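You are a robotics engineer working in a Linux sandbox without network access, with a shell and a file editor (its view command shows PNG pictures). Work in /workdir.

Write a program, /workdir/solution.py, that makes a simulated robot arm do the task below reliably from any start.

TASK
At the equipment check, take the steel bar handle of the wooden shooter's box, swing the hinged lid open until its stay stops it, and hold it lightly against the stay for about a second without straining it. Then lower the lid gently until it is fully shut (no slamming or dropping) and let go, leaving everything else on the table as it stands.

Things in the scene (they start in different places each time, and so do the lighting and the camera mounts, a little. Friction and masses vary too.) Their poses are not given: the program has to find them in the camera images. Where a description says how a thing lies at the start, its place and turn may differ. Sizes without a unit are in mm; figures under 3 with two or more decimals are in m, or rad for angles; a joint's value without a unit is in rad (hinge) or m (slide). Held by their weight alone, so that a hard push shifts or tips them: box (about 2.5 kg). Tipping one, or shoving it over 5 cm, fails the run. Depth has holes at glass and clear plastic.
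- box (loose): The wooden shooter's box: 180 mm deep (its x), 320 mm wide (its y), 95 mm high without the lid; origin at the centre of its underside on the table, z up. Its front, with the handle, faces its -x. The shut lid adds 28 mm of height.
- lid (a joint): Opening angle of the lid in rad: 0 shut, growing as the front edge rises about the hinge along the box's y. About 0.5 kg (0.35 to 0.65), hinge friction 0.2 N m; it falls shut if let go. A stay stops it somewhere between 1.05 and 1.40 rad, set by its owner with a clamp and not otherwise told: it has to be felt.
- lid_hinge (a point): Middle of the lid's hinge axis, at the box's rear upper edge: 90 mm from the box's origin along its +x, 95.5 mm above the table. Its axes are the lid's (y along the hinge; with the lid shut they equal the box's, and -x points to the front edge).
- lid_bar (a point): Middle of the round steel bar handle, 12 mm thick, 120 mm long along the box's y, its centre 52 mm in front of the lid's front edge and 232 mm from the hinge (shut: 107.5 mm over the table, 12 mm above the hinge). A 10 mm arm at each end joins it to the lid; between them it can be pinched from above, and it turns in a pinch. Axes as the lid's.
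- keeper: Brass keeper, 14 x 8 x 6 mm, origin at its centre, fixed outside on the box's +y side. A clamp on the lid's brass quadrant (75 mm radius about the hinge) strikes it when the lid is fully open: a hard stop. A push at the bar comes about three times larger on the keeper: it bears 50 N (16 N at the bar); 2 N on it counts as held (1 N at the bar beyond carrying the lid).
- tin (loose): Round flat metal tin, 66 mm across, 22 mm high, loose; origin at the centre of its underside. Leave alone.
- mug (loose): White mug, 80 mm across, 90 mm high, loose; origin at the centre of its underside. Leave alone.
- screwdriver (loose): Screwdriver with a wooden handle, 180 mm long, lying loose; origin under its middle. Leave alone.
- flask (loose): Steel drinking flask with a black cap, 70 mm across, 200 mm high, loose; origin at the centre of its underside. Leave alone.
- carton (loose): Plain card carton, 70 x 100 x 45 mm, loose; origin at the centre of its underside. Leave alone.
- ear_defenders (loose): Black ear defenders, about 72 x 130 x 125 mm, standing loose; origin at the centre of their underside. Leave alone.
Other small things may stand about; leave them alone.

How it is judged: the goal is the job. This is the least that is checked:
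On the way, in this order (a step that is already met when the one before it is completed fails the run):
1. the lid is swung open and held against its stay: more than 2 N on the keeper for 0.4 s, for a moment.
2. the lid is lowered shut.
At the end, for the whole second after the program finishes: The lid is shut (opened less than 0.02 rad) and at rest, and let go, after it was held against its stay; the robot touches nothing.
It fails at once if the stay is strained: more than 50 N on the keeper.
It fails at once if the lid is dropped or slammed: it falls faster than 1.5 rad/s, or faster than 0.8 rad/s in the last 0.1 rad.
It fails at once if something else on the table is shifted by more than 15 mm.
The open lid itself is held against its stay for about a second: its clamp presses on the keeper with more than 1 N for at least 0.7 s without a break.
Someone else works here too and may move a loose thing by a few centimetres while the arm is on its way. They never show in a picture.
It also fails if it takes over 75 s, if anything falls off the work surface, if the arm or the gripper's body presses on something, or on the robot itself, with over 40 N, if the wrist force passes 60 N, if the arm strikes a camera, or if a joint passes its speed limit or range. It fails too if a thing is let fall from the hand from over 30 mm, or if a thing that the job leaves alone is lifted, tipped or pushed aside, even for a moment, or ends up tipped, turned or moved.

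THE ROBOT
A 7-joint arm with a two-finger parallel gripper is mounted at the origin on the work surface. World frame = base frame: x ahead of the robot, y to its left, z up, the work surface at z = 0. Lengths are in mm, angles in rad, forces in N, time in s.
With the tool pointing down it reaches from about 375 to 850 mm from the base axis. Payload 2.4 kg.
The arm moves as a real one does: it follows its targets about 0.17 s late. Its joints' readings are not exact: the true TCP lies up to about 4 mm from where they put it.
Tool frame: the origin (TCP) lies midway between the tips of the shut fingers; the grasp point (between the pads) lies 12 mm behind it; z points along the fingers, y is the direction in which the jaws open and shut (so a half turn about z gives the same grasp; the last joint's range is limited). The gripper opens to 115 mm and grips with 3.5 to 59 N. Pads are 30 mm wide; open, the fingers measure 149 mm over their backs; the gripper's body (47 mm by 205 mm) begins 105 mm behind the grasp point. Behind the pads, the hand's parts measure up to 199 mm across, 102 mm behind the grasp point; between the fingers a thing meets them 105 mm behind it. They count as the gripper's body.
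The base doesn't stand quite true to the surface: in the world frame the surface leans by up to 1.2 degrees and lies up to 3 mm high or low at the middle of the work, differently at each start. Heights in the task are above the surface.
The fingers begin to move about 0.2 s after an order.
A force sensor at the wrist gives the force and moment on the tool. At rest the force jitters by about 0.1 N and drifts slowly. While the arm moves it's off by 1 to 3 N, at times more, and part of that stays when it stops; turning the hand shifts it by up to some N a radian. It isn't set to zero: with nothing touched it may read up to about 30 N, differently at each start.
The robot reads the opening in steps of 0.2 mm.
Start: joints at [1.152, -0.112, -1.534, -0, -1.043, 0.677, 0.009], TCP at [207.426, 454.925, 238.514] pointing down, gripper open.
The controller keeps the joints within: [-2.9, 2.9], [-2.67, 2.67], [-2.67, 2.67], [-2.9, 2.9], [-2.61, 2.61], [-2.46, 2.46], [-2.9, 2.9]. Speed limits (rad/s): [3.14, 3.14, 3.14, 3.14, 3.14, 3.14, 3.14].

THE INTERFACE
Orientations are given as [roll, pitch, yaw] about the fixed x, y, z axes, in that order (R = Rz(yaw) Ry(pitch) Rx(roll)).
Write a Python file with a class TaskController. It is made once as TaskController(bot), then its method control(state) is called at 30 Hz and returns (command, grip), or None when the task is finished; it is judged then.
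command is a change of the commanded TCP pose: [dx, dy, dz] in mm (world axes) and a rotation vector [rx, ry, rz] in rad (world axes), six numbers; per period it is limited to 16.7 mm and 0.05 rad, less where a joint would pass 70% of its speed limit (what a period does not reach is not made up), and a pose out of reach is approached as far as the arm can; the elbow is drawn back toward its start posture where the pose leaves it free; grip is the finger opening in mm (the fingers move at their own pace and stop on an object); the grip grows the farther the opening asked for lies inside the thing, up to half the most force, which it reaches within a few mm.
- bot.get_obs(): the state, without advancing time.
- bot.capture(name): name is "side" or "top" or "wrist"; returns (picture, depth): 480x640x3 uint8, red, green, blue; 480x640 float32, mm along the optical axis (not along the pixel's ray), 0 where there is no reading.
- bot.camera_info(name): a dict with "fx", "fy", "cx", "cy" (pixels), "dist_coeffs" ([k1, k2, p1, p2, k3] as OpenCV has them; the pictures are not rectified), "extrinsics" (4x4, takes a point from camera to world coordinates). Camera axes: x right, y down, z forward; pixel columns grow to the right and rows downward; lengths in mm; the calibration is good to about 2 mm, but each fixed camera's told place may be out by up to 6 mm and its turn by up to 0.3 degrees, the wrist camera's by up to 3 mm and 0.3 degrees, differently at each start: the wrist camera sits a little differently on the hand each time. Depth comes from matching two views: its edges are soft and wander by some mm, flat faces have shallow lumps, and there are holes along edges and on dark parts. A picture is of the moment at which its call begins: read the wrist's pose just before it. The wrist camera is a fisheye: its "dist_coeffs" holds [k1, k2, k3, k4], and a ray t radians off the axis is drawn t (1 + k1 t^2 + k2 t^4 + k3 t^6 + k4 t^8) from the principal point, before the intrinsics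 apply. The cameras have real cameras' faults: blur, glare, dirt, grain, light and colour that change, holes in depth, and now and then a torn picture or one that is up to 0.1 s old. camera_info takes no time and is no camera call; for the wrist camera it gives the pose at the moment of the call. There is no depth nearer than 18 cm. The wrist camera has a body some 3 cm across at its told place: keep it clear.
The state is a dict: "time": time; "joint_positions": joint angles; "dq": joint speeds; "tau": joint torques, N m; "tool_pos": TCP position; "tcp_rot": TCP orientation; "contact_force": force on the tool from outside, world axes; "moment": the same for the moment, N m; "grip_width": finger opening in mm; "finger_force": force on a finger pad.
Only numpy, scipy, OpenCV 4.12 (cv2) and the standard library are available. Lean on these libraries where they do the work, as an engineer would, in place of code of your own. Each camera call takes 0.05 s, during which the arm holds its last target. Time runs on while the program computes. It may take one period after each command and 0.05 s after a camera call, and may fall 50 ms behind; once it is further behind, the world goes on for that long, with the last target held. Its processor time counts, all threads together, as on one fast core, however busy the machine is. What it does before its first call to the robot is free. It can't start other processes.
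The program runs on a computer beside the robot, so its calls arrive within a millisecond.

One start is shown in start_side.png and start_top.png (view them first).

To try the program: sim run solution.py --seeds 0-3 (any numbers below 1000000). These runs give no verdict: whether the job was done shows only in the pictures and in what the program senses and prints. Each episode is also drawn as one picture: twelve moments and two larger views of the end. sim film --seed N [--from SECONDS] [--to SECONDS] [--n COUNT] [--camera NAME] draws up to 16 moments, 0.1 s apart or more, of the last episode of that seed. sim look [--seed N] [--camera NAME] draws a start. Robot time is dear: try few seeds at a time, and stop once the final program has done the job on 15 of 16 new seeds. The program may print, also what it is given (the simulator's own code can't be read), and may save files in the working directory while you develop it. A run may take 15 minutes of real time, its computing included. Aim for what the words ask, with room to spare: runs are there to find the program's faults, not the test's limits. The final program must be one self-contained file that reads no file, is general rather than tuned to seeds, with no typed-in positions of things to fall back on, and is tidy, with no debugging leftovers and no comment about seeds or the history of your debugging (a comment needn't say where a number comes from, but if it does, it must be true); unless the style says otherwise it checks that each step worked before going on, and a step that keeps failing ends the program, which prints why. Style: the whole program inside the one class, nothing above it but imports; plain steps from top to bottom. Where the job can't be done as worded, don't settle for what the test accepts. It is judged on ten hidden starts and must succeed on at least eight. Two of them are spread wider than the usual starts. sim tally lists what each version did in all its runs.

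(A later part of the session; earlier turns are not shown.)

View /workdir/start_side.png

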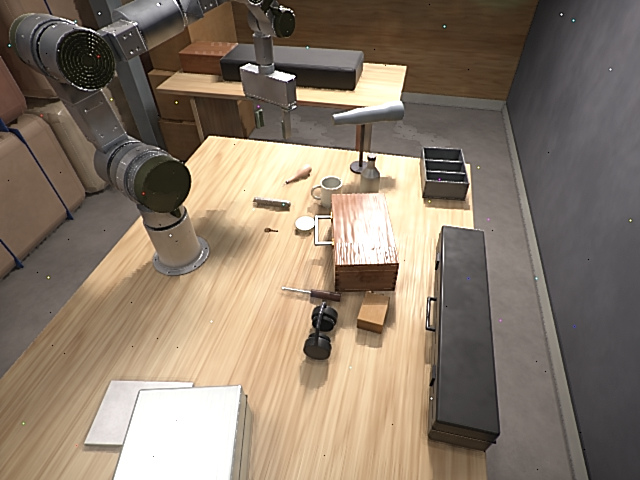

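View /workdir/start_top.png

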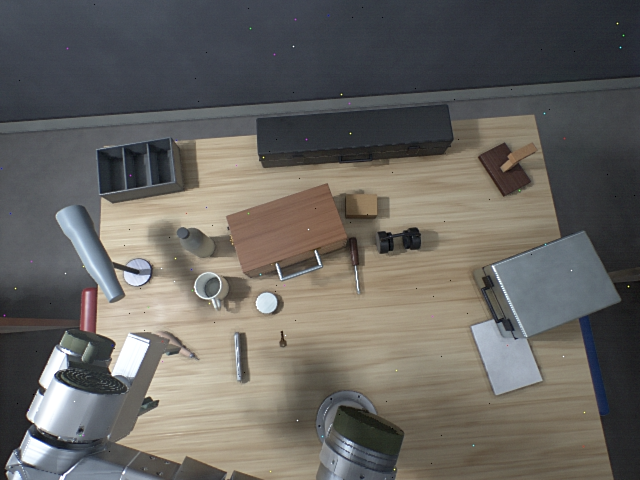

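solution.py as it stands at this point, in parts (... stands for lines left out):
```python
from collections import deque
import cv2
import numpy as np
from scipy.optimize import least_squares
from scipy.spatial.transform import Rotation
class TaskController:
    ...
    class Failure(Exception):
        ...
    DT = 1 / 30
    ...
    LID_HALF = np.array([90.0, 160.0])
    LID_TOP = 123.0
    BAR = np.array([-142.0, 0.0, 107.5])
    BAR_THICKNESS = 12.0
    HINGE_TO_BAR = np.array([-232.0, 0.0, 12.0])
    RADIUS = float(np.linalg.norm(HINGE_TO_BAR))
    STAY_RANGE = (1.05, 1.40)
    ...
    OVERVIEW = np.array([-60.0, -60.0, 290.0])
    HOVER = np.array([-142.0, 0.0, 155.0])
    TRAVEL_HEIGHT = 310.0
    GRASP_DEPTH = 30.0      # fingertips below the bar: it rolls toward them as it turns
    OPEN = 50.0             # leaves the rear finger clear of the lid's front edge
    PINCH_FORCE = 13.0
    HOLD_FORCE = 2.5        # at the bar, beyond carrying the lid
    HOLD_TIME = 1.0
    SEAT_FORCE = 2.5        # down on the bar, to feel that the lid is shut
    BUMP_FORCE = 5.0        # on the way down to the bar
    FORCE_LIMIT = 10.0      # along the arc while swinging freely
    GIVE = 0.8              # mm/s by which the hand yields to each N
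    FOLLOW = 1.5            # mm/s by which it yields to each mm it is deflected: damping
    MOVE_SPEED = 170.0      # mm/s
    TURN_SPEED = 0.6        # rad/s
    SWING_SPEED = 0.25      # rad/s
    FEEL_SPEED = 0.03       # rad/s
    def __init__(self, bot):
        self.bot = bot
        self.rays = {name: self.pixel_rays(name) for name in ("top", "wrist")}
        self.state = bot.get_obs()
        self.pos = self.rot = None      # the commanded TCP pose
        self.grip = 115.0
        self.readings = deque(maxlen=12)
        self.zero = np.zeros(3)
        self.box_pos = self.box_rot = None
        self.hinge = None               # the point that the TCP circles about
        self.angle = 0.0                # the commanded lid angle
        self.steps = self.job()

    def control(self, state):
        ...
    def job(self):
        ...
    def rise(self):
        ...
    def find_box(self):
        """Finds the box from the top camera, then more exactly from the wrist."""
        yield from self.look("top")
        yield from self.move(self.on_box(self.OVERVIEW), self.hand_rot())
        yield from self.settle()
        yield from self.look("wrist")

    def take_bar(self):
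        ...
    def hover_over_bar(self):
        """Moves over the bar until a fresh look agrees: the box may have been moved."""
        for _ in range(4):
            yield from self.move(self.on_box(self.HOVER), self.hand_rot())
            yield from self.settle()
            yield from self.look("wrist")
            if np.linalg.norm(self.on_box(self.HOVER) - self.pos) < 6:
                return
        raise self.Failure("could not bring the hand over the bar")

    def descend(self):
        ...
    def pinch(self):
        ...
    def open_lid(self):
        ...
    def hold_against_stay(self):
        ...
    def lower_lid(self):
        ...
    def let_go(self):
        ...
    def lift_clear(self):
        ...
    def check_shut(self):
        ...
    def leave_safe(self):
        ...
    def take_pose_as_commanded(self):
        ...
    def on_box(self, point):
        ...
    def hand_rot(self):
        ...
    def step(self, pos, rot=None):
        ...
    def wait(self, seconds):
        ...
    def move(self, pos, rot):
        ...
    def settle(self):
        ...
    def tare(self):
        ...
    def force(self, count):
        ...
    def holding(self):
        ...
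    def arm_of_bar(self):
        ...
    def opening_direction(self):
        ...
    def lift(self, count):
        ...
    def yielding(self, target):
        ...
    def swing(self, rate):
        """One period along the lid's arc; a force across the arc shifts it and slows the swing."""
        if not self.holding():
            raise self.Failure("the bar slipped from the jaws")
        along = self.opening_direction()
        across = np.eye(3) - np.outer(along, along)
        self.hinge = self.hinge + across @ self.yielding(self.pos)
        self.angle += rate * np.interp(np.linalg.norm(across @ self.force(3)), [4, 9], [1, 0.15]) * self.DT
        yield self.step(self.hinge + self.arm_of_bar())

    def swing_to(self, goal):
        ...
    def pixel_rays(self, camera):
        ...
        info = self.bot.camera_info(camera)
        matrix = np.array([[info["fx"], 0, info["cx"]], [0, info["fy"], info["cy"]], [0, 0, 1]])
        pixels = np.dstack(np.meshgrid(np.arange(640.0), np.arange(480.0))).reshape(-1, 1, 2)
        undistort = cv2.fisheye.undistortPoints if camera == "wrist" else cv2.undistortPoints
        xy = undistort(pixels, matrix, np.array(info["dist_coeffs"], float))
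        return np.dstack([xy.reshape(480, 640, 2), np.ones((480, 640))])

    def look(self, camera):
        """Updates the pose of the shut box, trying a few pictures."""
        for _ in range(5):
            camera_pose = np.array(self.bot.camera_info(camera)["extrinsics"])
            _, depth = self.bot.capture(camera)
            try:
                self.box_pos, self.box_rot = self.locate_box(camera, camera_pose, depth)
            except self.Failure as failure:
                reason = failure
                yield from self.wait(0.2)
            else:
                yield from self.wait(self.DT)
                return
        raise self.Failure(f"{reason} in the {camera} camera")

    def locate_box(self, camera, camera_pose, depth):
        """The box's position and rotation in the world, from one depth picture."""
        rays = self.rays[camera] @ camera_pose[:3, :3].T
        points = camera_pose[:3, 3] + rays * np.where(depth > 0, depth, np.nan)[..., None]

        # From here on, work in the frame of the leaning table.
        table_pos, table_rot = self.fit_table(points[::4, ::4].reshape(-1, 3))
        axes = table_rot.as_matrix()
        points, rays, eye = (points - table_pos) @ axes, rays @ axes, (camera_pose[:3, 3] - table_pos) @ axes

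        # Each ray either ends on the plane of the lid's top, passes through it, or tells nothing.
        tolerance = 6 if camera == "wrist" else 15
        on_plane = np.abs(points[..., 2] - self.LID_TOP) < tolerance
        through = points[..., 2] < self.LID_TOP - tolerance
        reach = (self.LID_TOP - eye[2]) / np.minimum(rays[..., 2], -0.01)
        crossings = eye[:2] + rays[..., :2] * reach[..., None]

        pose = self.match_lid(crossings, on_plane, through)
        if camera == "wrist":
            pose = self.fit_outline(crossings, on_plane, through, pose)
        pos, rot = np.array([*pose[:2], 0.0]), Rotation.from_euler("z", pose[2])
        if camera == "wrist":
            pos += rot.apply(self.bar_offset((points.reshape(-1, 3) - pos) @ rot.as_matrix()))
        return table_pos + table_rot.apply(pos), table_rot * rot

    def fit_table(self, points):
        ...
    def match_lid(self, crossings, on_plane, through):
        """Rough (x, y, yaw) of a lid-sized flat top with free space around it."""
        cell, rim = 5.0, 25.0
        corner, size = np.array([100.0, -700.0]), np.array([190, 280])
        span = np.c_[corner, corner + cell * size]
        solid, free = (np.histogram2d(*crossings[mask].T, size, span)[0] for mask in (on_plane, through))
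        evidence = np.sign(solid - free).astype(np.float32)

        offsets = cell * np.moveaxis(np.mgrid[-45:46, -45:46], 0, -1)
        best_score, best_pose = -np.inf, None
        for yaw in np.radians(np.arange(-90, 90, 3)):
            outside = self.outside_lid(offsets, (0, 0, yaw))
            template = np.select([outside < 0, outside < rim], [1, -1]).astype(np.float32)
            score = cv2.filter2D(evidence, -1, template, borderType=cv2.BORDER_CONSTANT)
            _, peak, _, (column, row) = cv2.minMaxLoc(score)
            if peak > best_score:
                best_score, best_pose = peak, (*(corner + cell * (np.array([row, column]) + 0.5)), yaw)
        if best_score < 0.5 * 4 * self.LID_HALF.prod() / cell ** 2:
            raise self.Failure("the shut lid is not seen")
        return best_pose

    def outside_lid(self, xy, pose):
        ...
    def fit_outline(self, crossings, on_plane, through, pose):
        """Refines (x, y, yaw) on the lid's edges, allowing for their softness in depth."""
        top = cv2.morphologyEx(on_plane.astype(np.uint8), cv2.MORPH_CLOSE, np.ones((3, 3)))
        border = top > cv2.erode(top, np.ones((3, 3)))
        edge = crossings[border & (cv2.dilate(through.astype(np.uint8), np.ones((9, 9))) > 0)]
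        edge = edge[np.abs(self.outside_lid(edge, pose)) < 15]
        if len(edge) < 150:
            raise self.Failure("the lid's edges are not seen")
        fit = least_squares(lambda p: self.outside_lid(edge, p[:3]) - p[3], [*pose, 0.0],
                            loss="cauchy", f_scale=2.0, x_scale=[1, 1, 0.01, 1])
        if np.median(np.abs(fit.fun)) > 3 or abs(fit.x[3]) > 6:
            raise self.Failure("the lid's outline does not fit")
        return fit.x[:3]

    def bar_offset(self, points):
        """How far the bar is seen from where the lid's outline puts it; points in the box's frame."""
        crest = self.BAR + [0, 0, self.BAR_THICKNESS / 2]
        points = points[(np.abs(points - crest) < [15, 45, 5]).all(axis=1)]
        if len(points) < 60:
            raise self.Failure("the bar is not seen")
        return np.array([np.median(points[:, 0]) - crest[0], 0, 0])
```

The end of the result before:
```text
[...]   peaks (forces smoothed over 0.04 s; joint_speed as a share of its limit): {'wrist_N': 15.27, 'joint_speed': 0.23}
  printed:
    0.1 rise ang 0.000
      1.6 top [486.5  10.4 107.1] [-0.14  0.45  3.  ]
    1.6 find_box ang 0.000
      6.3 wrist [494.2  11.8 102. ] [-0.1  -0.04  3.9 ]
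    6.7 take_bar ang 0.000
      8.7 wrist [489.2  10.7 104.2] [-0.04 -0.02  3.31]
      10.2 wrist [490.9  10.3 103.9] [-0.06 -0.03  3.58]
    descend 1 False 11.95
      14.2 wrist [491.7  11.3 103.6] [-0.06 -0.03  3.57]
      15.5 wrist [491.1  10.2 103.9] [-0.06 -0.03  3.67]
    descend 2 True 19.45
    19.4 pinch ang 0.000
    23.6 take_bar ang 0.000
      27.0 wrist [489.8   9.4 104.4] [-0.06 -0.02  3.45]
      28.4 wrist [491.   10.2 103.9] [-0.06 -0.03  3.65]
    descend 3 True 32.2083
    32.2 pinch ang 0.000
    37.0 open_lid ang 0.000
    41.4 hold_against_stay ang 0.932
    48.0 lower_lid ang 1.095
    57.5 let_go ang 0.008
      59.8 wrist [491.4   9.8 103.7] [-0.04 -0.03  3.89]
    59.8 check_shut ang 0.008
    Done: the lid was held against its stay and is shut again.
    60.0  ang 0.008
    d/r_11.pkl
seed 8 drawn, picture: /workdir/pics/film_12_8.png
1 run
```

```bash
cd /workdir; python3 - <<'E'
s=open('solution.py').read()
def rep(a,b):
    global s
    assert a in s,a
    s=s.replace(a,b)
rep('''        yield from self.look("top")
        yield from self.move(self.on_box(self.OVERVIEW), self.hand_rot())
        yield from self.settle()
        yield from self.look("wrist")
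''','''        yield from self.look("top")
        yield from self.look_from(self.OVERVIEW)
''')
rep('''            yield from self.move(self.on_box(self.HOVER), self.hand_rot())
            yield from self.settle()
            yield from self.look("wrist")
''','''            try:
                yield from self.look_from(self.HOVER)
            except self.Failure:
                yield from self.look_from(self.OVERVIEW)
''')
rep('''    def look(self, camera):''','''    def look_from(self, place):
        yield from self.move(self.on_box(place), self.hand_rot())
        yield from self.settle()
        yield from self.look("wrist")

    def look(self, camera):''')
rep("""        self.hinge = self.hinge + across""","""        strain = np.linalg.norm(across @ self.force(3))
        self.hinge = self.hinge + across""")
rep("np.interp(np.linalg.norm(across @ self.force(3)), [4, 9]","np.interp(strain, [4, 9]")
rep("""        points, rays, eye = (points - table_pos) @ axes, rays @ axes, (camera_pose[:3, 3] - table_pos) @ axes
""","""        points, rays = (points - table_pos) @ axes, rays @ axes
        eye = (camera_pose[:3, 3] - table_pos) @ axes
""")
rep('''        """Rough (x, y, yaw) of a lid-sized flat top with free space around it."""''','''        """Rough (x, y, yaw) of a lid-sized top with free space around it, its front toward the robot."""''')
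rep("        self.zero = np.zeros(3)\n","        self.zero = np.zeros(3)         # the force reading with nothing touched\n")
rep("""        for _ in range(5):
            camera_pose""","""        for _ in range(4):
            camera_pose""")
open('solution.py','w').write(s)
E
./mk.sh; cat solution.py; python3 - <<'E'
import pickle,numpy as np,cv2,glob
src=open('solution.py').read().replace("        if best_score <","        print('%.2f'%(best_score/(4*self.LID_HALF.prod()/cell**2)),end=' ')\n        if best_score <").replace("        if np.median(np.abs(fit.fun))","        print('(%d %.1f %.1f)'%(len(edge),np.median(np.abs(fit.fun)),fit.x[3]),end=' ')\n        if np.median(np.abs(fit.fun))").replace("        if len(points) < 60","        print('b%d'%len(points),end=' | ')\n        if len(points) < 60")
exec(src)
for f in sorted(glob.glob('d/r_*.pkl')):
    log,pics,rays=pickle.load(open(f,'rb'));c=TaskController.__new__(TaskController);c.rays=rays
    for p in pics[:4]: c.locate_box(*p)
    print()
E
```

```text
from collections import deque

import cv2
import numpy as np
from scipy.optimize import least_squares
from scipy.spatial.transform import Rotation


class TaskController:
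    """Opens the shooter's box against its stay, holds it there and shuts it again.

    The hand points down throughout and the round bar turns in a light pinch.
    Each step is a generator that yields one arm command per control period.
    Units: mm, rad, N, s.
    """

    class Failure(Exception):
        """A step did not work; the message says why."""

    DT = 1 / 30

    # The box, in its own frame.
    LID_HALF = np.array([90.0, 160.0])
    LID_TOP = 123.0
    BAR = np.array([-142.0, 0.0, 107.5])
    BAR_THICKNESS = 12.0
    HINGE_TO_BAR = np.array([-232.0, 0.0, 12.0])
    RADIUS = float(np.linalg.norm(HINGE_TO_BAR))
    STAY_RANGE = (1.05, 1.40)

    # Places for the TCP, in the box's frame.
    OVERVIEW = np.array([-60.0, -60.0, 290.0])
    HOVER = np.array([-142.0, 0.0, 155.0])
    TRAVEL_HEIGHT = 310.0
    GRASP_DEPTH = 30.0      # fingertips below the bar: it rolls toward them as it turns

    OPEN = 50.0             # leaves the rear finger clear of the lid's front edge
    PINCH_FORCE = 13.0
    HOLD_FORCE = 2.5        # at the bar, beyond carrying the lid
    HOLD_TIME = 1.0
    SEAT_FORCE = 2.5        # down on the bar, to feel that the lid is shut
    BUMP_FORCE = 5.0        # on the way down to the bar
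    FORCE_LIMIT = 10.0      # along the arc while swinging freely
    GIVE = 0.8              # mm/s by which the hand yields to each N
    FOLLOW = 1.5            # mm/s by which it yields to each mm it is deflected: damping

    MOVE_SPEED = 170.0      # mm/s
    TURN_SPEED = 0.6        # rad/s
    SWING_SPEED = 0.25      # rad/s
    FEEL_SPEED = 0.03       # rad/s

    def __init__(self, bot):
        self.bot = bot
        self.rays = {name: self.pixel_rays(name) for name in ("top", "wrist")}
        self.state = bot.get_obs()
        self.pos = self.rot = None      # the commanded TCP pose
        self.grip = 115.0
        self.readings = deque(maxlen=12)
        self.zero = np.zeros(3)         # the force reading with nothing touched
        self.box_pos = self.box_rot = None
        self.hinge = None               # the point that the TCP circles about
        self.angle = 0.0                # the commanded lid angle
        self.steps = self.job()

    def control(self, state):
        self.state = state
        self.readings.append(np.array(state["contact_force"]))
        command = next(self.steps, None)
        return None if command is None else (command, self.grip)

    # ---------------------------------------------------------------- the job

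    def job(self):
        try:
            yield from self.rise()
            yield from self.find_box()
            yield from self.take_bar()
            yield from self.open_lid()
            yield from self.hold_against_stay()
            yield from self.lower_lid()
            yield from self.let_go()
            yield from self.check_shut()
            print("Done: the lid was held against its stay and is shut again.")
        except self.Failure as failure:
            print(f"Stopped: {failure}.")
            yield from self.leave_safe()

    def rise(self):
        """Goes straight up, clear of everything on the table."""
        self.take_pose_as_commanded()
        yield from self.move([*self.pos[:2], self.TRAVEL_HEIGHT], self.rot)
        yield from self.wait(0.8)
        self.take_pose_as_commanded()

    def find_box(self):
        """Finds the box from the top camera, then more exactly from the wrist."""
        yield from self.look("top")
        yield from self.look_from(self.OVERVIEW)

    def take_bar(self):
        """Pinches the middle of the bar from above."""
        for _ in range(3):
            self.grip = self.OPEN
            yield from self.hover_over_bar()
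            if not (yield from self.descend()):
                yield from self.lift_clear()
            elif not (yield from self.pinch()):
                yield from self.let_go()
            else:
                self.hinge = self.pos - self.arm_of_bar()
                return
        raise self.Failure("could not take hold of the bar")

    def hover_over_bar(self):
        """Moves over the bar until a fresh look agrees: the box may have been moved."""
        for _ in range(4):
            try:
                yield from self.look_from(self.HOVER)
            except self.Failure:
                yield from self.look_from(self.OVERVIEW)
            if np.linalg.norm(self.on_box(self.HOVER) - self.pos) < 6:
                return
        raise self.Failure("could not bring the hand over the bar")

    def descend(self):
        """Lowers the open jaws around the bar. False if a finger met something on the way."""
        yield from self.tare()
        yield from self.move(self.on_box([*self.BAR[:2], self.LID_TOP + 10]), self.hand_rot())
        grasp = self.on_box(self.BAR - [0, 0, self.GRASP_DEPTH])
        for pos in np.linspace(self.pos, grasp, round(2.8 / self.DT)):
            if np.linalg.norm(self.force(2)) > self.BUMP_FORCE:
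                yield self.step(self.state["tool_pos"] + [0, 0, 3])
                return False
            yield self.step(pos)
        return True

    def pinch(self):
        """Shuts the jaws slowly, yielding so that they centre on the bar. True if it is held."""
        self.grip = self.BAR_THICKNESS + 14
        yield from self.wait(0.3)
        yield from self.tare()
        across = self.box_rot.apply([1, 0, 0])
        both_pads, steady = False, 0
        for _ in range(round(8 / self.DT)):
            push = abs(self.force(3) @ across)
            shortfall = self.PINCH_FORCE - self.state["finger_force"]
            both_pads = both_pads or self.state["finger_force"] > push / 2 + 1.5
            closing = 0.08 * shortfall if both_pads else np.interp(push, [0.5, 3], [6, 0.7])
            self.grip = max(self.grip - closing * self.DT, 0.0)
            yield self.step(self.pos + (self.yielding(self.pos) @ across) * across)
            steady = steady + 1 if abs(shortfall) < 3 else 0
            if steady > 12 or self.state["grip_width"] < self.BAR_THICKNESS / 2:
                return self.holding()
        return False

    def open_lid(self):
        """Swings the lid to a little short of the lowest place the stay can be."""
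        yield from self.swing_to(self.STAY_RANGE[0] - 0.12)

    def hold_against_stay(self):
        """Creeps on until the stay is felt, then keeps a light push on it."""
        carrying = deque(maxlen=60)     # the recent force needed to move the free lid
        for _ in range(30):
            yield from self.swing(self.FEEL_SPEED)
            carrying.append(self.lift(1))
        held = 0.0
        deadline = self.state["time"] + 26
        while held < self.HOLD_TIME:
            if self.angle > self.STAY_RANGE[1] + 0.1 or self.state["time"] > deadline:
                raise self.Failure("the stay was not felt")
            push = self.lift(3) - np.median(carrying)
            if push < 0.3 * self.HOLD_FORCE:
                carrying.append(self.lift(1))
                yield from self.swing(self.FEEL_SPEED)
            else:
                yield from self.swing(self.GIVE * (self.HOLD_FORCE - push) / self.RADIUS)
            held = held + self.DT if push > 0.6 * self.HOLD_FORCE else 0.0

    def lower_lid(self):
        """Swings the lid back, then creeps down until it is felt to rest on the box."""
        yield from self.swing_to(min(self.angle, 0.12))
        seated = 0
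        while seated < 9:
            if self.angle < -0.1:
                raise self.Failure("the lid was not felt to shut")
            seated = seated + 1 if self.lift(3) < -self.SEAT_FORCE else 0
            yield from self.swing(0.0 if seated else -0.8 * self.FEEL_SPEED)

    def let_go(self):
        self.grip = self.OPEN
        yield from self.wait(0.8)
        if self.state["grip_width"] < self.OPEN - 5:
            raise self.Failure("the jaws did not open")
        yield from self.lift_clear()

    def lift_clear(self):
        yield from self.move([*self.pos[:2], self.on_box(self.HOVER)[2] + 30], self.rot)
        yield from self.settle()

    def check_shut(self):
        """The look only succeeds if the lid and its bar are at their shut heights."""
        yield from self.look("wrist")

    def leave_safe(self):
        """After a failure, shuts the lid if it is still in hand; it is never let go open."""
        if self.hinge is not None and self.holding():
            try:
                yield from self.lower_lid()
                yield from self.let_go()
            except self.Failure as failure:
                print(f"Could not shut the lid: {failure}.")

    # ---------------------------------------------------------------- moving

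    def take_pose_as_commanded(self):
        self.pos = np.array(self.state["tool_pos"])
        self.rot = Rotation.from_euler("xyz", self.state["tcp_rot"])

    def on_box(self, point):
        return self.box_pos + self.box_rot.apply(point)

    def hand_rot(self):
        """Pointing down, jaws across the bar, camera toward the box's +y."""
        return self.box_rot * Rotation.from_euler("xyz", [np.pi, 0, -np.pi / 2])

    def step(self, pos, rot=None):
        """The command that takes the commanded pose to the given one."""
        rot = self.rot if rot is None else rot
        command = np.r_[pos - self.pos, (rot * self.rot.inv()).as_rotvec()]
        self.pos, self.rot = pos, rot
        return command

    def wait(self, seconds):
        for _ in range(round(seconds / self.DT)):
            yield np.zeros(6)

    def move(self, pos, rot):
        """Moves in a straight line, with a soft start and a soft end."""
        start_pos, start_rot = self.pos, self.rot
        shift, turn = pos - start_pos, (rot * start_rot.inv()).as_rotvec()
        seconds = 0.3 + max(np.linalg.norm(shift) / self.MOVE_SPEED, np.linalg.norm(turn) / self.TURN_SPEED)
        for u in np.linspace(0, 1, int(seconds / self.DT) + 1)[1:]:
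            u = u * u * (3 - 2 * u)
            yield self.step(start_pos + u * shift, Rotation.from_rotvec(u * turn) * start_rot)

    def settle(self):
        """Waits for the arm to stop; if it fell short, carries on from where it is."""
        yield from self.wait(0.6)
        if np.linalg.norm(self.state["tool_pos"] - self.pos) > 3:
            self.take_pose_as_commanded()

    # ---------------------------------------------------------------- holding the lid

    def tare(self):
        yield from self.wait(0.3)
        self.zero = self.zero + self.force(9)

    def force(self, count):
        """The force on the tool, averaged over the last `count` periods."""
        return np.mean(list(self.readings)[-count:], axis=0) - self.zero

    def holding(self):
        return abs(self.state["grip_width"] - self.BAR_THICKNESS) < 4 and self.state["finger_force"] > 2

    def arm_of_bar(self):
        """From the hinge to the bar at the commanded lid angle."""
        return (self.box_rot * Rotation.from_euler("y", self.angle)).apply(self.HINGE_TO_BAR)

    def opening_direction(self):
        return np.cross(self.box_rot.apply([0, 1, 0]), self.arm_of_bar()) / self.RADIUS

    def lift(self, count):
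        """The hand's force on the bar in the direction that opens the lid."""
        return -self.force(count) @ self.opening_direction()

    def yielding(self, target):
        """The shift, for one period, that gives way to what pushes the hand off its target."""
        return (self.GIVE * self.force(3) + self.FOLLOW * (self.state["tool_pos"] - target)) * self.DT

    def swing(self, rate):
        """One period along the lid's arc; a force across the arc shifts it and slows the swing."""
        if not self.holding():
            raise self.Failure("the bar slipped from the jaws")
        along = self.opening_direction()
        across = np.eye(3) - np.outer(along, along)
        strain = np.linalg.norm(across @ self.force(3))
        self.hinge = self.hinge + across @ self.yielding(self.pos)
        self.angle += rate * np.interp(strain, [4, 9], [1, 0.15]) * self.DT
        yield self.step(self.hinge + self.arm_of_bar())

    def swing_to(self, goal):
        """Swings the lid to an angle, with a soft start and a soft end."""
        sign, rate = np.sign(goal - self.angle), 0.0
        while (left := sign * (goal - self.angle)) > 0:
            if sign * self.lift(3) > self.FORCE_LIMIT:
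                raise self.Failure("the lid is blocked")
            rate = min(rate + 0.3 * self.DT, self.SWING_SPEED, np.sqrt(0.6 * left) + self.FEEL_SPEED)
            yield from self.swing(sign * rate)

    # ---------------------------------------------------------------- seeing

    def pixel_rays(self, camera):
        """Each pixel's ray in the camera's frame, scaled to unit depth."""
        info = self.bot.camera_info(camera)
        matrix = np.array([[info["fx"], 0, info["cx"]], [0, info["fy"], info["cy"]], [0, 0, 1]])
        pixels = np.dstack(np.meshgrid(np.arange(640.0), np.arange(480.0))).reshape(-1, 1, 2)
        undistort = cv2.fisheye.undistortPoints if camera == "wrist" else cv2.undistortPoints
        xy = undistort(pixels, matrix, np.array(info["dist_coeffs"], float))
        return np.dstack([xy.reshape(480, 640, 2), np.ones((480, 640))])

    def look_from(self, place):
        yield from self.move(self.on_box(place), self.hand_rot())
        yield from self.settle()
        yield from self.look("wrist")

    def look(self, camera):
        """Updates the pose of the shut box, trying a few pictures."""
        for _ in range(4):
            camera_pose = np.array(self.bot.camera_info(camera)["extrinsics"])
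            _, depth = self.bot.capture(camera)
            try:
                self.box_pos, self.box_rot = self.locate_box(camera, camera_pose, depth)
            except self.Failure as failure:
                reason = failure
                yield from self.wait(0.2)
            else:
                yield from self.wait(self.DT)
                return
        raise self.Failure(f"{reason} in the {camera} camera")

    def locate_box(self, camera, camera_pose, depth):
        """The box's position and rotation in the world, from one depth picture."""
        rays = self.rays[camera] @ camera_pose[:3, :3].T
        points = camera_pose[:3, 3] + rays * np.where(depth > 0, depth, np.nan)[..., None]

        # From here on, work in the frame of the leaning table.
        table_pos, table_rot = self.fit_table(points[::4, ::4].reshape(-1, 3))
        axes = table_rot.as_matrix()
        points, rays = (points - table_pos) @ axes, rays @ axes
        eye = (camera_pose[:3, 3] - table_pos) @ axes

        # Each ray either ends on the plane of the lid's top, passes through it, or tells nothing.
        tolerance = 6 if camera == "wrist" else 15
        on_plane = np.abs(points[..., 2] - self.LID_TOP) < tolerance
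        through = points[..., 2] < self.LID_TOP - tolerance
        reach = (self.LID_TOP - eye[2]) / np.minimum(rays[..., 2], -0.01)
        crossings = eye[:2] + rays[..., :2] * reach[..., None]

        pose = self.match_lid(crossings, on_plane, through)
        if camera == "wrist":
            pose = self.fit_outline(crossings, on_plane, through, pose)
        pos, rot = np.array([*pose[:2], 0.0]), Rotation.from_euler("z", pose[2])
        if camera == "wrist":
            pos += rot.apply(self.bar_offset((points.reshape(-1, 3) - pos) @ rot.as_matrix()))
        return table_pos + table_rot.apply(pos), table_rot * rot

    def fit_table(self, points):
        """A frame on the work surface, near the world's."""
        points = points[(np.abs(points[:, 2]) < 30) & (np.hypot(points[:, 0], points[:, 1]) < 900)]
        if len(points) < 500:
            raise self.Failure("the table is not seen")
        design = np.c_[points[:, :2], np.ones(len(points))]
        slope_x, slope_y, height = least_squares(
            lambda plane: design @ plane - points[:, 2], np.zeros(3), lambda _: design,
            loss="cauchy", f_scale=2.0, x_scale=[0.01, 0.01, 5]).x
        return np.array([0, 0, height]), Rotation.from_rotvec([slope_y, -slope_x, 0])

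    def match_lid(self, crossings, on_plane, through):
        """Rough (x, y, yaw) of a lid-sized top with free space around it, its front toward the robot."""
        cell, rim = 5.0, 25.0
        corner, size = np.array([100.0, -700.0]), np.array([190, 280])
        span = np.c_[corner, corner + cell * size]
        solid, free = (np.histogram2d(*crossings[mask].T, size, span)[0] for mask in (on_plane, through))
        evidence = np.sign(solid - free).astype(np.float32)

        offsets = cell * np.moveaxis(np.mgrid[-45:46, -45:46], 0, -1)
        best_score, best_pose = -np.inf, None
        for yaw in np.radians(np.arange(-90, 90, 3)):
            outside = self.outside_lid(offsets, (0, 0, yaw))
            template = np.select([outside < 0, outside < rim], [1, -1]).astype(np.float32)
            score = cv2.filter2D(evidence, -1, template, borderType=cv2.BORDER_CONSTANT)
            _, peak, _, (column, row) = cv2.minMaxLoc(score)
            if peak > best_score:
                best_score, best_pose = peak, (*(corner + cell * (np.array([row, column]) + 0.5)), yaw)
        if best_score < 0.5 * 4 * self.LID_HALF.prod() / cell ** 2:
            raise self.Failure("the shut lid is not seen")
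        return best_pose

    def outside_lid(self, xy, pose):
        """How far points lie outside the outline of a lid at (x, y, yaw); negative inside."""
        cos, sin = np.cos(pose[2]), np.sin(pose[2])
        local = (xy - pose[:2]) @ np.array([[cos, -sin], [sin, cos]])
        return (np.abs(local) - self.LID_HALF).max(axis=-1)

    def fit_outline(self, crossings, on_plane, through, pose):
        """Refines (x, y, yaw) on the lid's edges, allowing for their softness in depth."""
        top = cv2.morphologyEx(on_plane.astype(np.uint8), cv2.MORPH_CLOSE, np.ones((3, 3)))
        border = top > cv2.erode(top, np.ones((3, 3)))
        edge = crossings[border & (cv2.dilate(through.astype(np.uint8), np.ones((9, 9))) > 0)]
        edge = edge[np.abs(self.outside_lid(edge, pose)) < 15]
        if len(edge) < 150:
            raise self.Failure("the lid's edges are not seen")
        fit = least_squares(lambda p: self.outside_lid(edge, p[:3]) - p[3], [*pose, 0.0],
                            loss="cauchy", f_scale=2.0, x_scale=[1, 1, 0.01, 1])
        if np.median(np.abs(fit.fun)) > 3 or abs(fit.x[3]) > 6:
            raise self.Failure("the lid's outline does not fit")
        return fit.x[:3]

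    def bar_offset(self, points):
        """How far the bar is seen from where the lid's outline puts it; points in the box's frame."""
        crest = self.BAR + [0, 0, self.BAR_THICKNESS / 2]
        points = points[(np.abs(points - crest) < [15, 45, 5]).all(axis=1)]
        if len(points) < 60:
            raise self.Failure("the bar is not seen")
        return np.array([np.median(points[:, 0]) - crest[0], 0, 0])
1.33 1.32 (796 0.9 -3.5) b408 | 0.90 (750 0.7 -1.7) b1016 | 0.95 (695 0.8 -2.0) b830 | 
1.31 1.34 (778 0.8 -2.5) b357 | 0.78 (615 0.8 -0.2) b841 | 0.92 (750 0.8 -0.2) b1087 | 
1.31 1.32 (774 0.7 -3.9) b334 | 0.91 (777 0.8 -1.8) b1030 | 0.97 (714 0.8 -2.0) b849 | 
1.34 1.33 (798 0.8 -2.4) b407 | 0.87 (743 0.8 -0.4) b1067 | 0.93 (693 1.0 -0.4) b776 | 
1.32 1.33 (751 0.7 -3.8) b355 | 0.92 (773 0.8 -1.2) b1070 | 0.96 (712 0.8 -1.5) b810 | 
1.33 1.32 (796 0.9 -3.5) b408 | 0.91 (743 0.7 -1.5) b1038 | 0.96 (703 0.8 -1.7) b789 | 
1.32 1.32 (769 0.8 -3.4) b362 | 0.90 (755 0.7 -1.3) b1048 | 0.94 (701 0.7 -1.7) b825 | 
1.31 1.30 (758 0.9 -4.9) b301 | 0.90 (750 0.7 -3.0) b1025 | 0.94 (693 0.6 -2.9) b757 | 
1.29 1.31 (766 0.8 -4.3) b373 | 0.89 (735 0.7 -2.0) b1032 | 0.93 (691 0.7 -2.4) b756 | 
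1.33 1.30 (776 0.8 -3.7) b372 | 0.87 (748 0.8 -1.6) b978 | 0.91 (687 0.7 -1.8) b694 |
```

```bash
cd /workdir; python3 - <<'E'
s=open('solution.py').read()
def rep(a,b):
    global s
    assert a in s,a
    s=s.replace(a,b)
rep("abs(fit.x[3]) > 6","abs(fit.x[3]) > 10")
rep("""0.6 * self.HOLD_FORCE else 0.0
""","""0.6 * self.HOLD_FORCE else 0.0
        push = self.lift(12) - np.median(carrying)
        print(f"Held against the stay at {self.angle:.2f} rad with {push:.1f} N at the bar.")
""")
rep("""            print("Done: the lid was held against its stay and is shut again.")
""","")
rep('''heights."""
        yield from self.look("wrist")
''','''heights."""
        before = self.box_pos
        yield from self.look("wrist")
        print(f"The lid is shut; the box stands {np.linalg.norm(self.box_pos - before):.0f} mm from where it was.")
''')
rep("    TRAVEL_HEIGHT = 310.0\n","\n    TRAVEL_HEIGHT = 310.0\n")
open('solution.py','w').write(s)
E
sim run solution.py --seeds 100-107
```

```text
seed 100: ran (39.13 s, 0.66 s of it while the program computed)
  peaks (forces smoothed over 0.04 s; joint_speed as a share of its limit): {'wrist_N': 9.6, 'joint_speed': 0.18}
  printed:
    Held against the stay at 1.05 rad with 2.6 N at the bar.
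    The lid is shut; the box stands 0 mm from where it was.
seed 101: ran (49.06 s, 0.66 s of it while the program computed)
  peaks (forces smoothed over 0.04 s; joint_speed as a share of its limit): {'wrist_N': 10.54, 'joint_speed': 0.24}
  printed:
    Held against the stay at 1.30 rad with 3.1 N at the bar.
    The lid is shut; the box stands 0 mm from where it was.
seed 102: ran (42.6 s, 0.7 s of it while the program computed)
  peaks (forces smoothed over 0.04 s; joint_speed as a share of its limit): {'wrist_N': 10.98, 'joint_speed': 0.22}
  printed:
    Held against the stay at 1.16 rad with 2.8 N at the bar.
    The lid is shut; the box stands 0 mm from where it was.
seed 103: ran (42.6 s, 0.7 s of it while the program computed)
  peaks (forces smoothed over 0.04 s; joint_speed as a share of its limit): {'wrist_N': 9.38, 'joint_speed': 0.27}
  printed:
    Held against the stay at 1.09 rad with 2.4 N at the bar.
    The lid is shut; the box stands 0 mm from where it was.
seed 104: ran (47.15 s, 0.62 s of it while the program computed)
  peaks (forces smoothed over 0.04 s; joint_speed as a share of its limit): {'wrist_N': 10.23, 'joint_speed': 0.19}
  printed:
    Held against the stay at 1.27 rad with 3.0 N at the bar.
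    The lid is shut; the box stands 0 mm from where it was.
seed 105: ran (47.63 s, 0.56 s of it while the program computed)
  peaks (forces smoothed over 0.04 s; joint_speed as a share of its limit): {'wrist_N': 10.18, 'joint_speed': 0.21}
  printed:
    Held against the stay at 1.26 rad with 3.1 N at the bar.
    The lid is shut; the box stands 0 mm from where it was.
seed 106: ran (39.89 s, 0.66 s of it while the program computed)
  peaks (forces smoothed over 0.04 s; joint_speed as a share of its limit): {'wrist_N': 9.98, 'joint_speed': 0.24}
  printed:
    Held against the stay at 1.06 rad with 3.0 N at the bar.
    The lid is shut; the box stands 1 mm from where it was.
seed 107: ran (45.35 s, 0.92 s of it while the program computed)
  peaks (forces smoothed over 0.04 s; joint_speed as a share of its limit): {'wrist_N': 10.33, 'joint_speed': 0.3}
  printed:
    Held against the stay at 1.23 rad with 2.8 N at the bar.
    The lid is shut; the box stands 1 mm from where it was.
seed 100 drawn, picture: /workdir/pics/film_20_100.png
seed 101 drawn, picture: /workdir/pics/film_20_101.png
seed 102 drawn, picture: /workdir/pics/film_20_102.png
seed 103 drawn, picture: /workdir/pics/film_20_103.png
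seed 104 drawn, picture: /workdir/pics/film_20_104.png
seed 105 drawn, picture: /workdir/pics/film_20_105.png
seed 106 drawn, picture: /workdir/pics/film_20_106.png
seed 107 drawn, picture: /workdir/pics/film_20_107.png
8 run
```

```bash
cd /workdir; sim run solution.py --seeds 108-115 | grep -v drawn; python3 - <<'E'
import cv2,glob,numpy as np
ims=[]
for s in range(100,116):
    im=cv2.imread(glob.glob(f'pics/film_*_{s}.png')[0])
    # start, open, end from the side; end from the top
    c=lambda r,k:cv2.resize(im[r*225+20:r*225+200,k*300+70:k*300+250],(250,250))
    ims.append(np.hstack([c(0,0),c(1,3),c(2,3),cv2.resize(im[760:1010,740:1060],(320,250))]))
for n in (0,1):
    a=ims[n*8:n*8+8];cv2.imwrite(f'e{n}.png',np.hstack([np.vstack(a[:4]),np.vstack(a[4:])]))
E
```

View /workdir/e0.png

View /workdir/e1.png

```text
seed 108: ran (49.11 s, 0.81 s of it while the program computed)
  peaks (forces smoothed over 0.04 s; joint_speed as a share of its limit): {'wrist_N': 9.76, 'joint_speed': 0.19}
  printed:
    Held against the stay at 1.32 rad with 2.9 N at the bar.
    The lid is shut; the box stands 0 mm from where it was.
seed 109: ran (44.81 s, 0.81 s of it while the program computed)
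  peaks (forces smoothed over 0.04 s; joint_speed as a share of its limit): {'wrist_N': 11.42, 'joint_speed': 0.19}
  printed:
    Held against the stay at 1.19 rad with 2.9 N at the bar.
    The lid is shut; the box stands 1 mm from where it was.
seed 110: ran (49.4 s, 0.63 s of it while the program computed)
  peaks (forces smoothed over 0.04 s; joint_speed as a share of its limit): {'wrist_N': 10.04, 'joint_speed': 0.22}
  printed:
    Held against the stay at 1.32 rad with 2.7 N at the bar.
    The lid is shut; the box stands 1 mm from where it was.
seed 111: ran (50.35 s, 0.85 s of it while the program computed)
  peaks (forces smoothed over 0.04 s; joint_speed as a share of its limit): {'wrist_N': 11.11, 'joint_speed': 0.19}
  printed:
    Held against the stay at 1.34 rad with 2.9 N at the bar.
    The lid is shut; the box stands 1 mm from where it was.
seed 112: ran (50.27 s, 0.7 s of it while the program computed)
  peaks (forces smoothed over 0.04 s; joint_speed as a share of its limit): {'wrist_N': 11.08, 'joint_speed': 0.19}
  printed:
    Held against the stay at 1.37 rad with 2.9 N at the bar.
    The lid is shut; the box stands 1 mm from where it was.
seed 113: ran (46.98 s, 0.88 s of it while the program computed)
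  peaks (forces smoothed over 0.04 s; joint_speed as a share of its limit): {'wrist_N': 10.72, 'joint_speed': 0.25}
  printed:
    Held against the stay at 1.24 rad with 2.9 N at the bar.
    The lid is shut; the box stands 1 mm from where it was.
seed 114: ran (44.21 s, 0.61 s of it while the program computed)
  peaks (forces smoothed over 0.04 s; joint_speed as a share of its limit): {'wrist_N': 10.13, 'joint_speed': 0.28}
  printed:
    Held against the stay at 1.19 rad with 2.8 N at the bar.
    The lid is shut; the box stands 0 mm from where it was.
seed 115: ran (52.88 s, 0.78 s of it while the program computed)
  peaks (forces smoothed over 0.04 s; joint_speed as a share of its limit): {'wrist_N': 10.43, 'joint_speed': 0.25}
  printed:
    Held against the stay at 1.40 rad with 3.0 N at the bar.
    The lid is shut; the box stands 0 mm from where it was.
8 run
```

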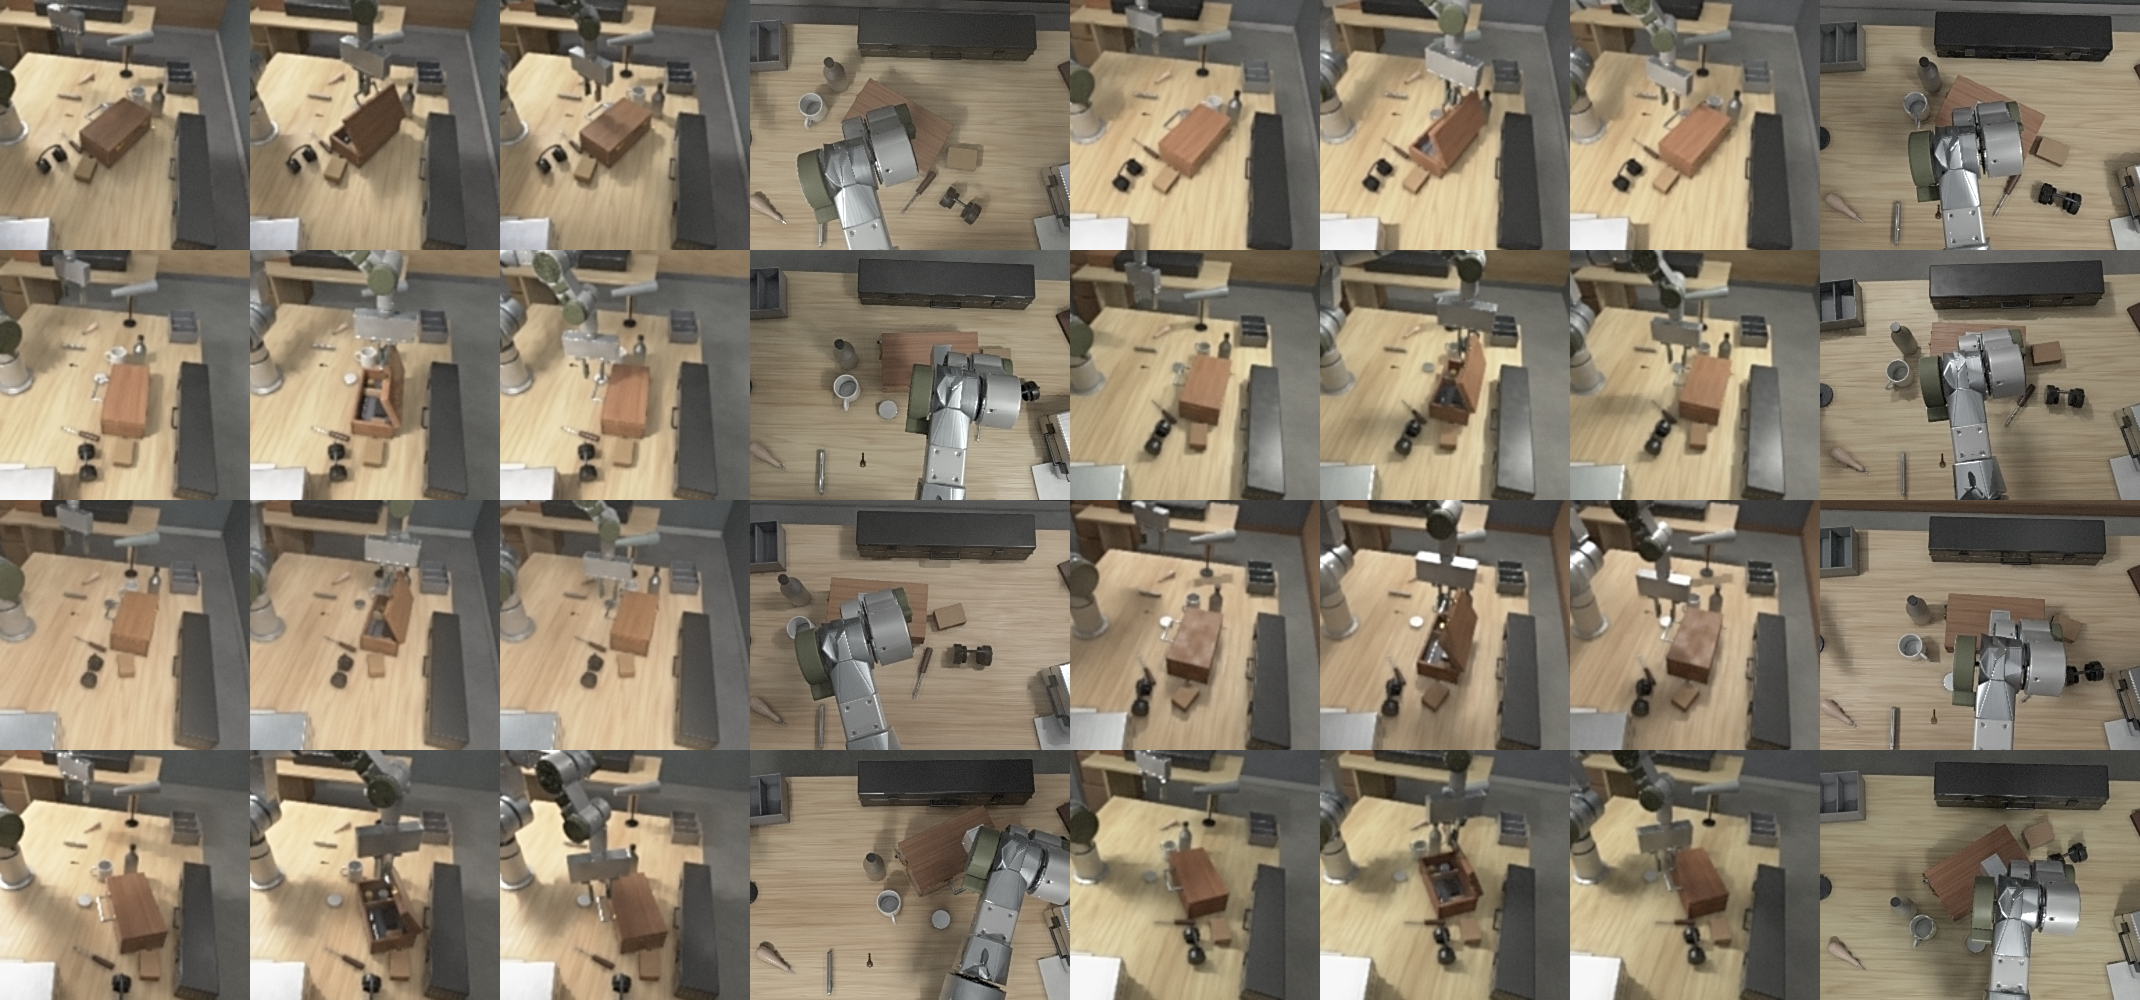

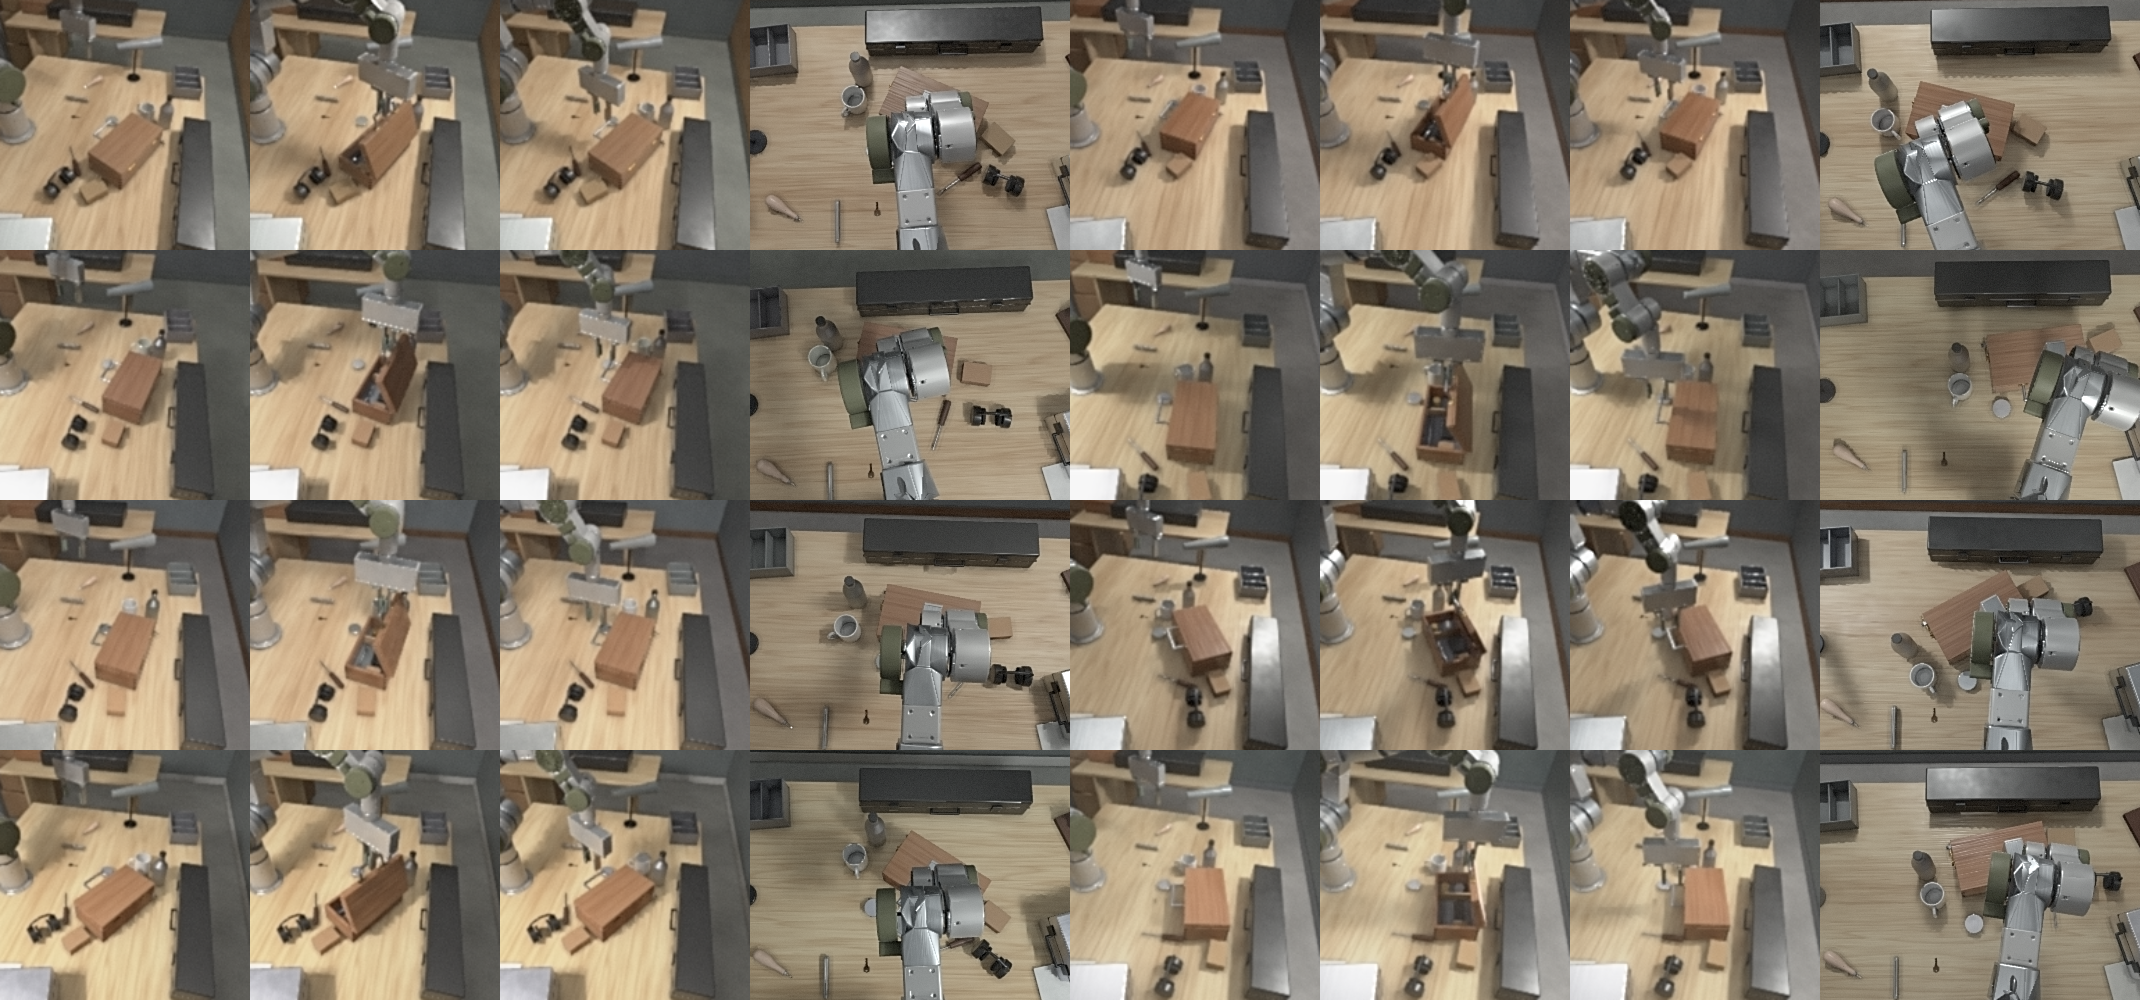

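```bash
cd /workdir; sim tally; rm -rf d __pycache__ cap.py probe.py dev.py inj.py off.py v.py pl.py show.py sumr.py mk.sh o.txt m.png m2.png t.png e0.png e1.png; ls
```

```text
version 1, cap.py: 1 runs, on seeds 0; peak wrist force 1 N, highest fall 0 mm, largest shift of a thing to be left alone 0 mm
version 2, probe.py: 1 runs, on seeds 0; peak wrist force 1 N, highest fall 0 mm, largest shift of a thing to be left alone 0 mm
version 3, dev.py: 1 runs, on seeds 0; peak wrist force 9 N, highest fall 0 mm, largest shift of a thing to be left alone 0 mm
version 4, dev.py: 4 runs, on seeds 1-4; peak wrist force 8 N, highest fall 0 mm, largest shift of a thing to be left alone 0 mm
version 5, dev.py: 4 runs, on seeds 1,5-7; peak wrist force 10 N, highest fall 0 mm, largest shift of a thing to be left alone 0 mm
version 6, inj.py: 1 runs, on seeds 8; peak wrist force 15 N, highest fall 0 mm, largest shift of a thing to be left alone 0 mm
version 7, solution.py as it stands: 16 runs, on seeds 100-115; peak wrist force 11 N, highest fall 0 mm, largest shift of a thing to be left alone 0 mm
pics
solution.py
start_side.png
start_top.png
```

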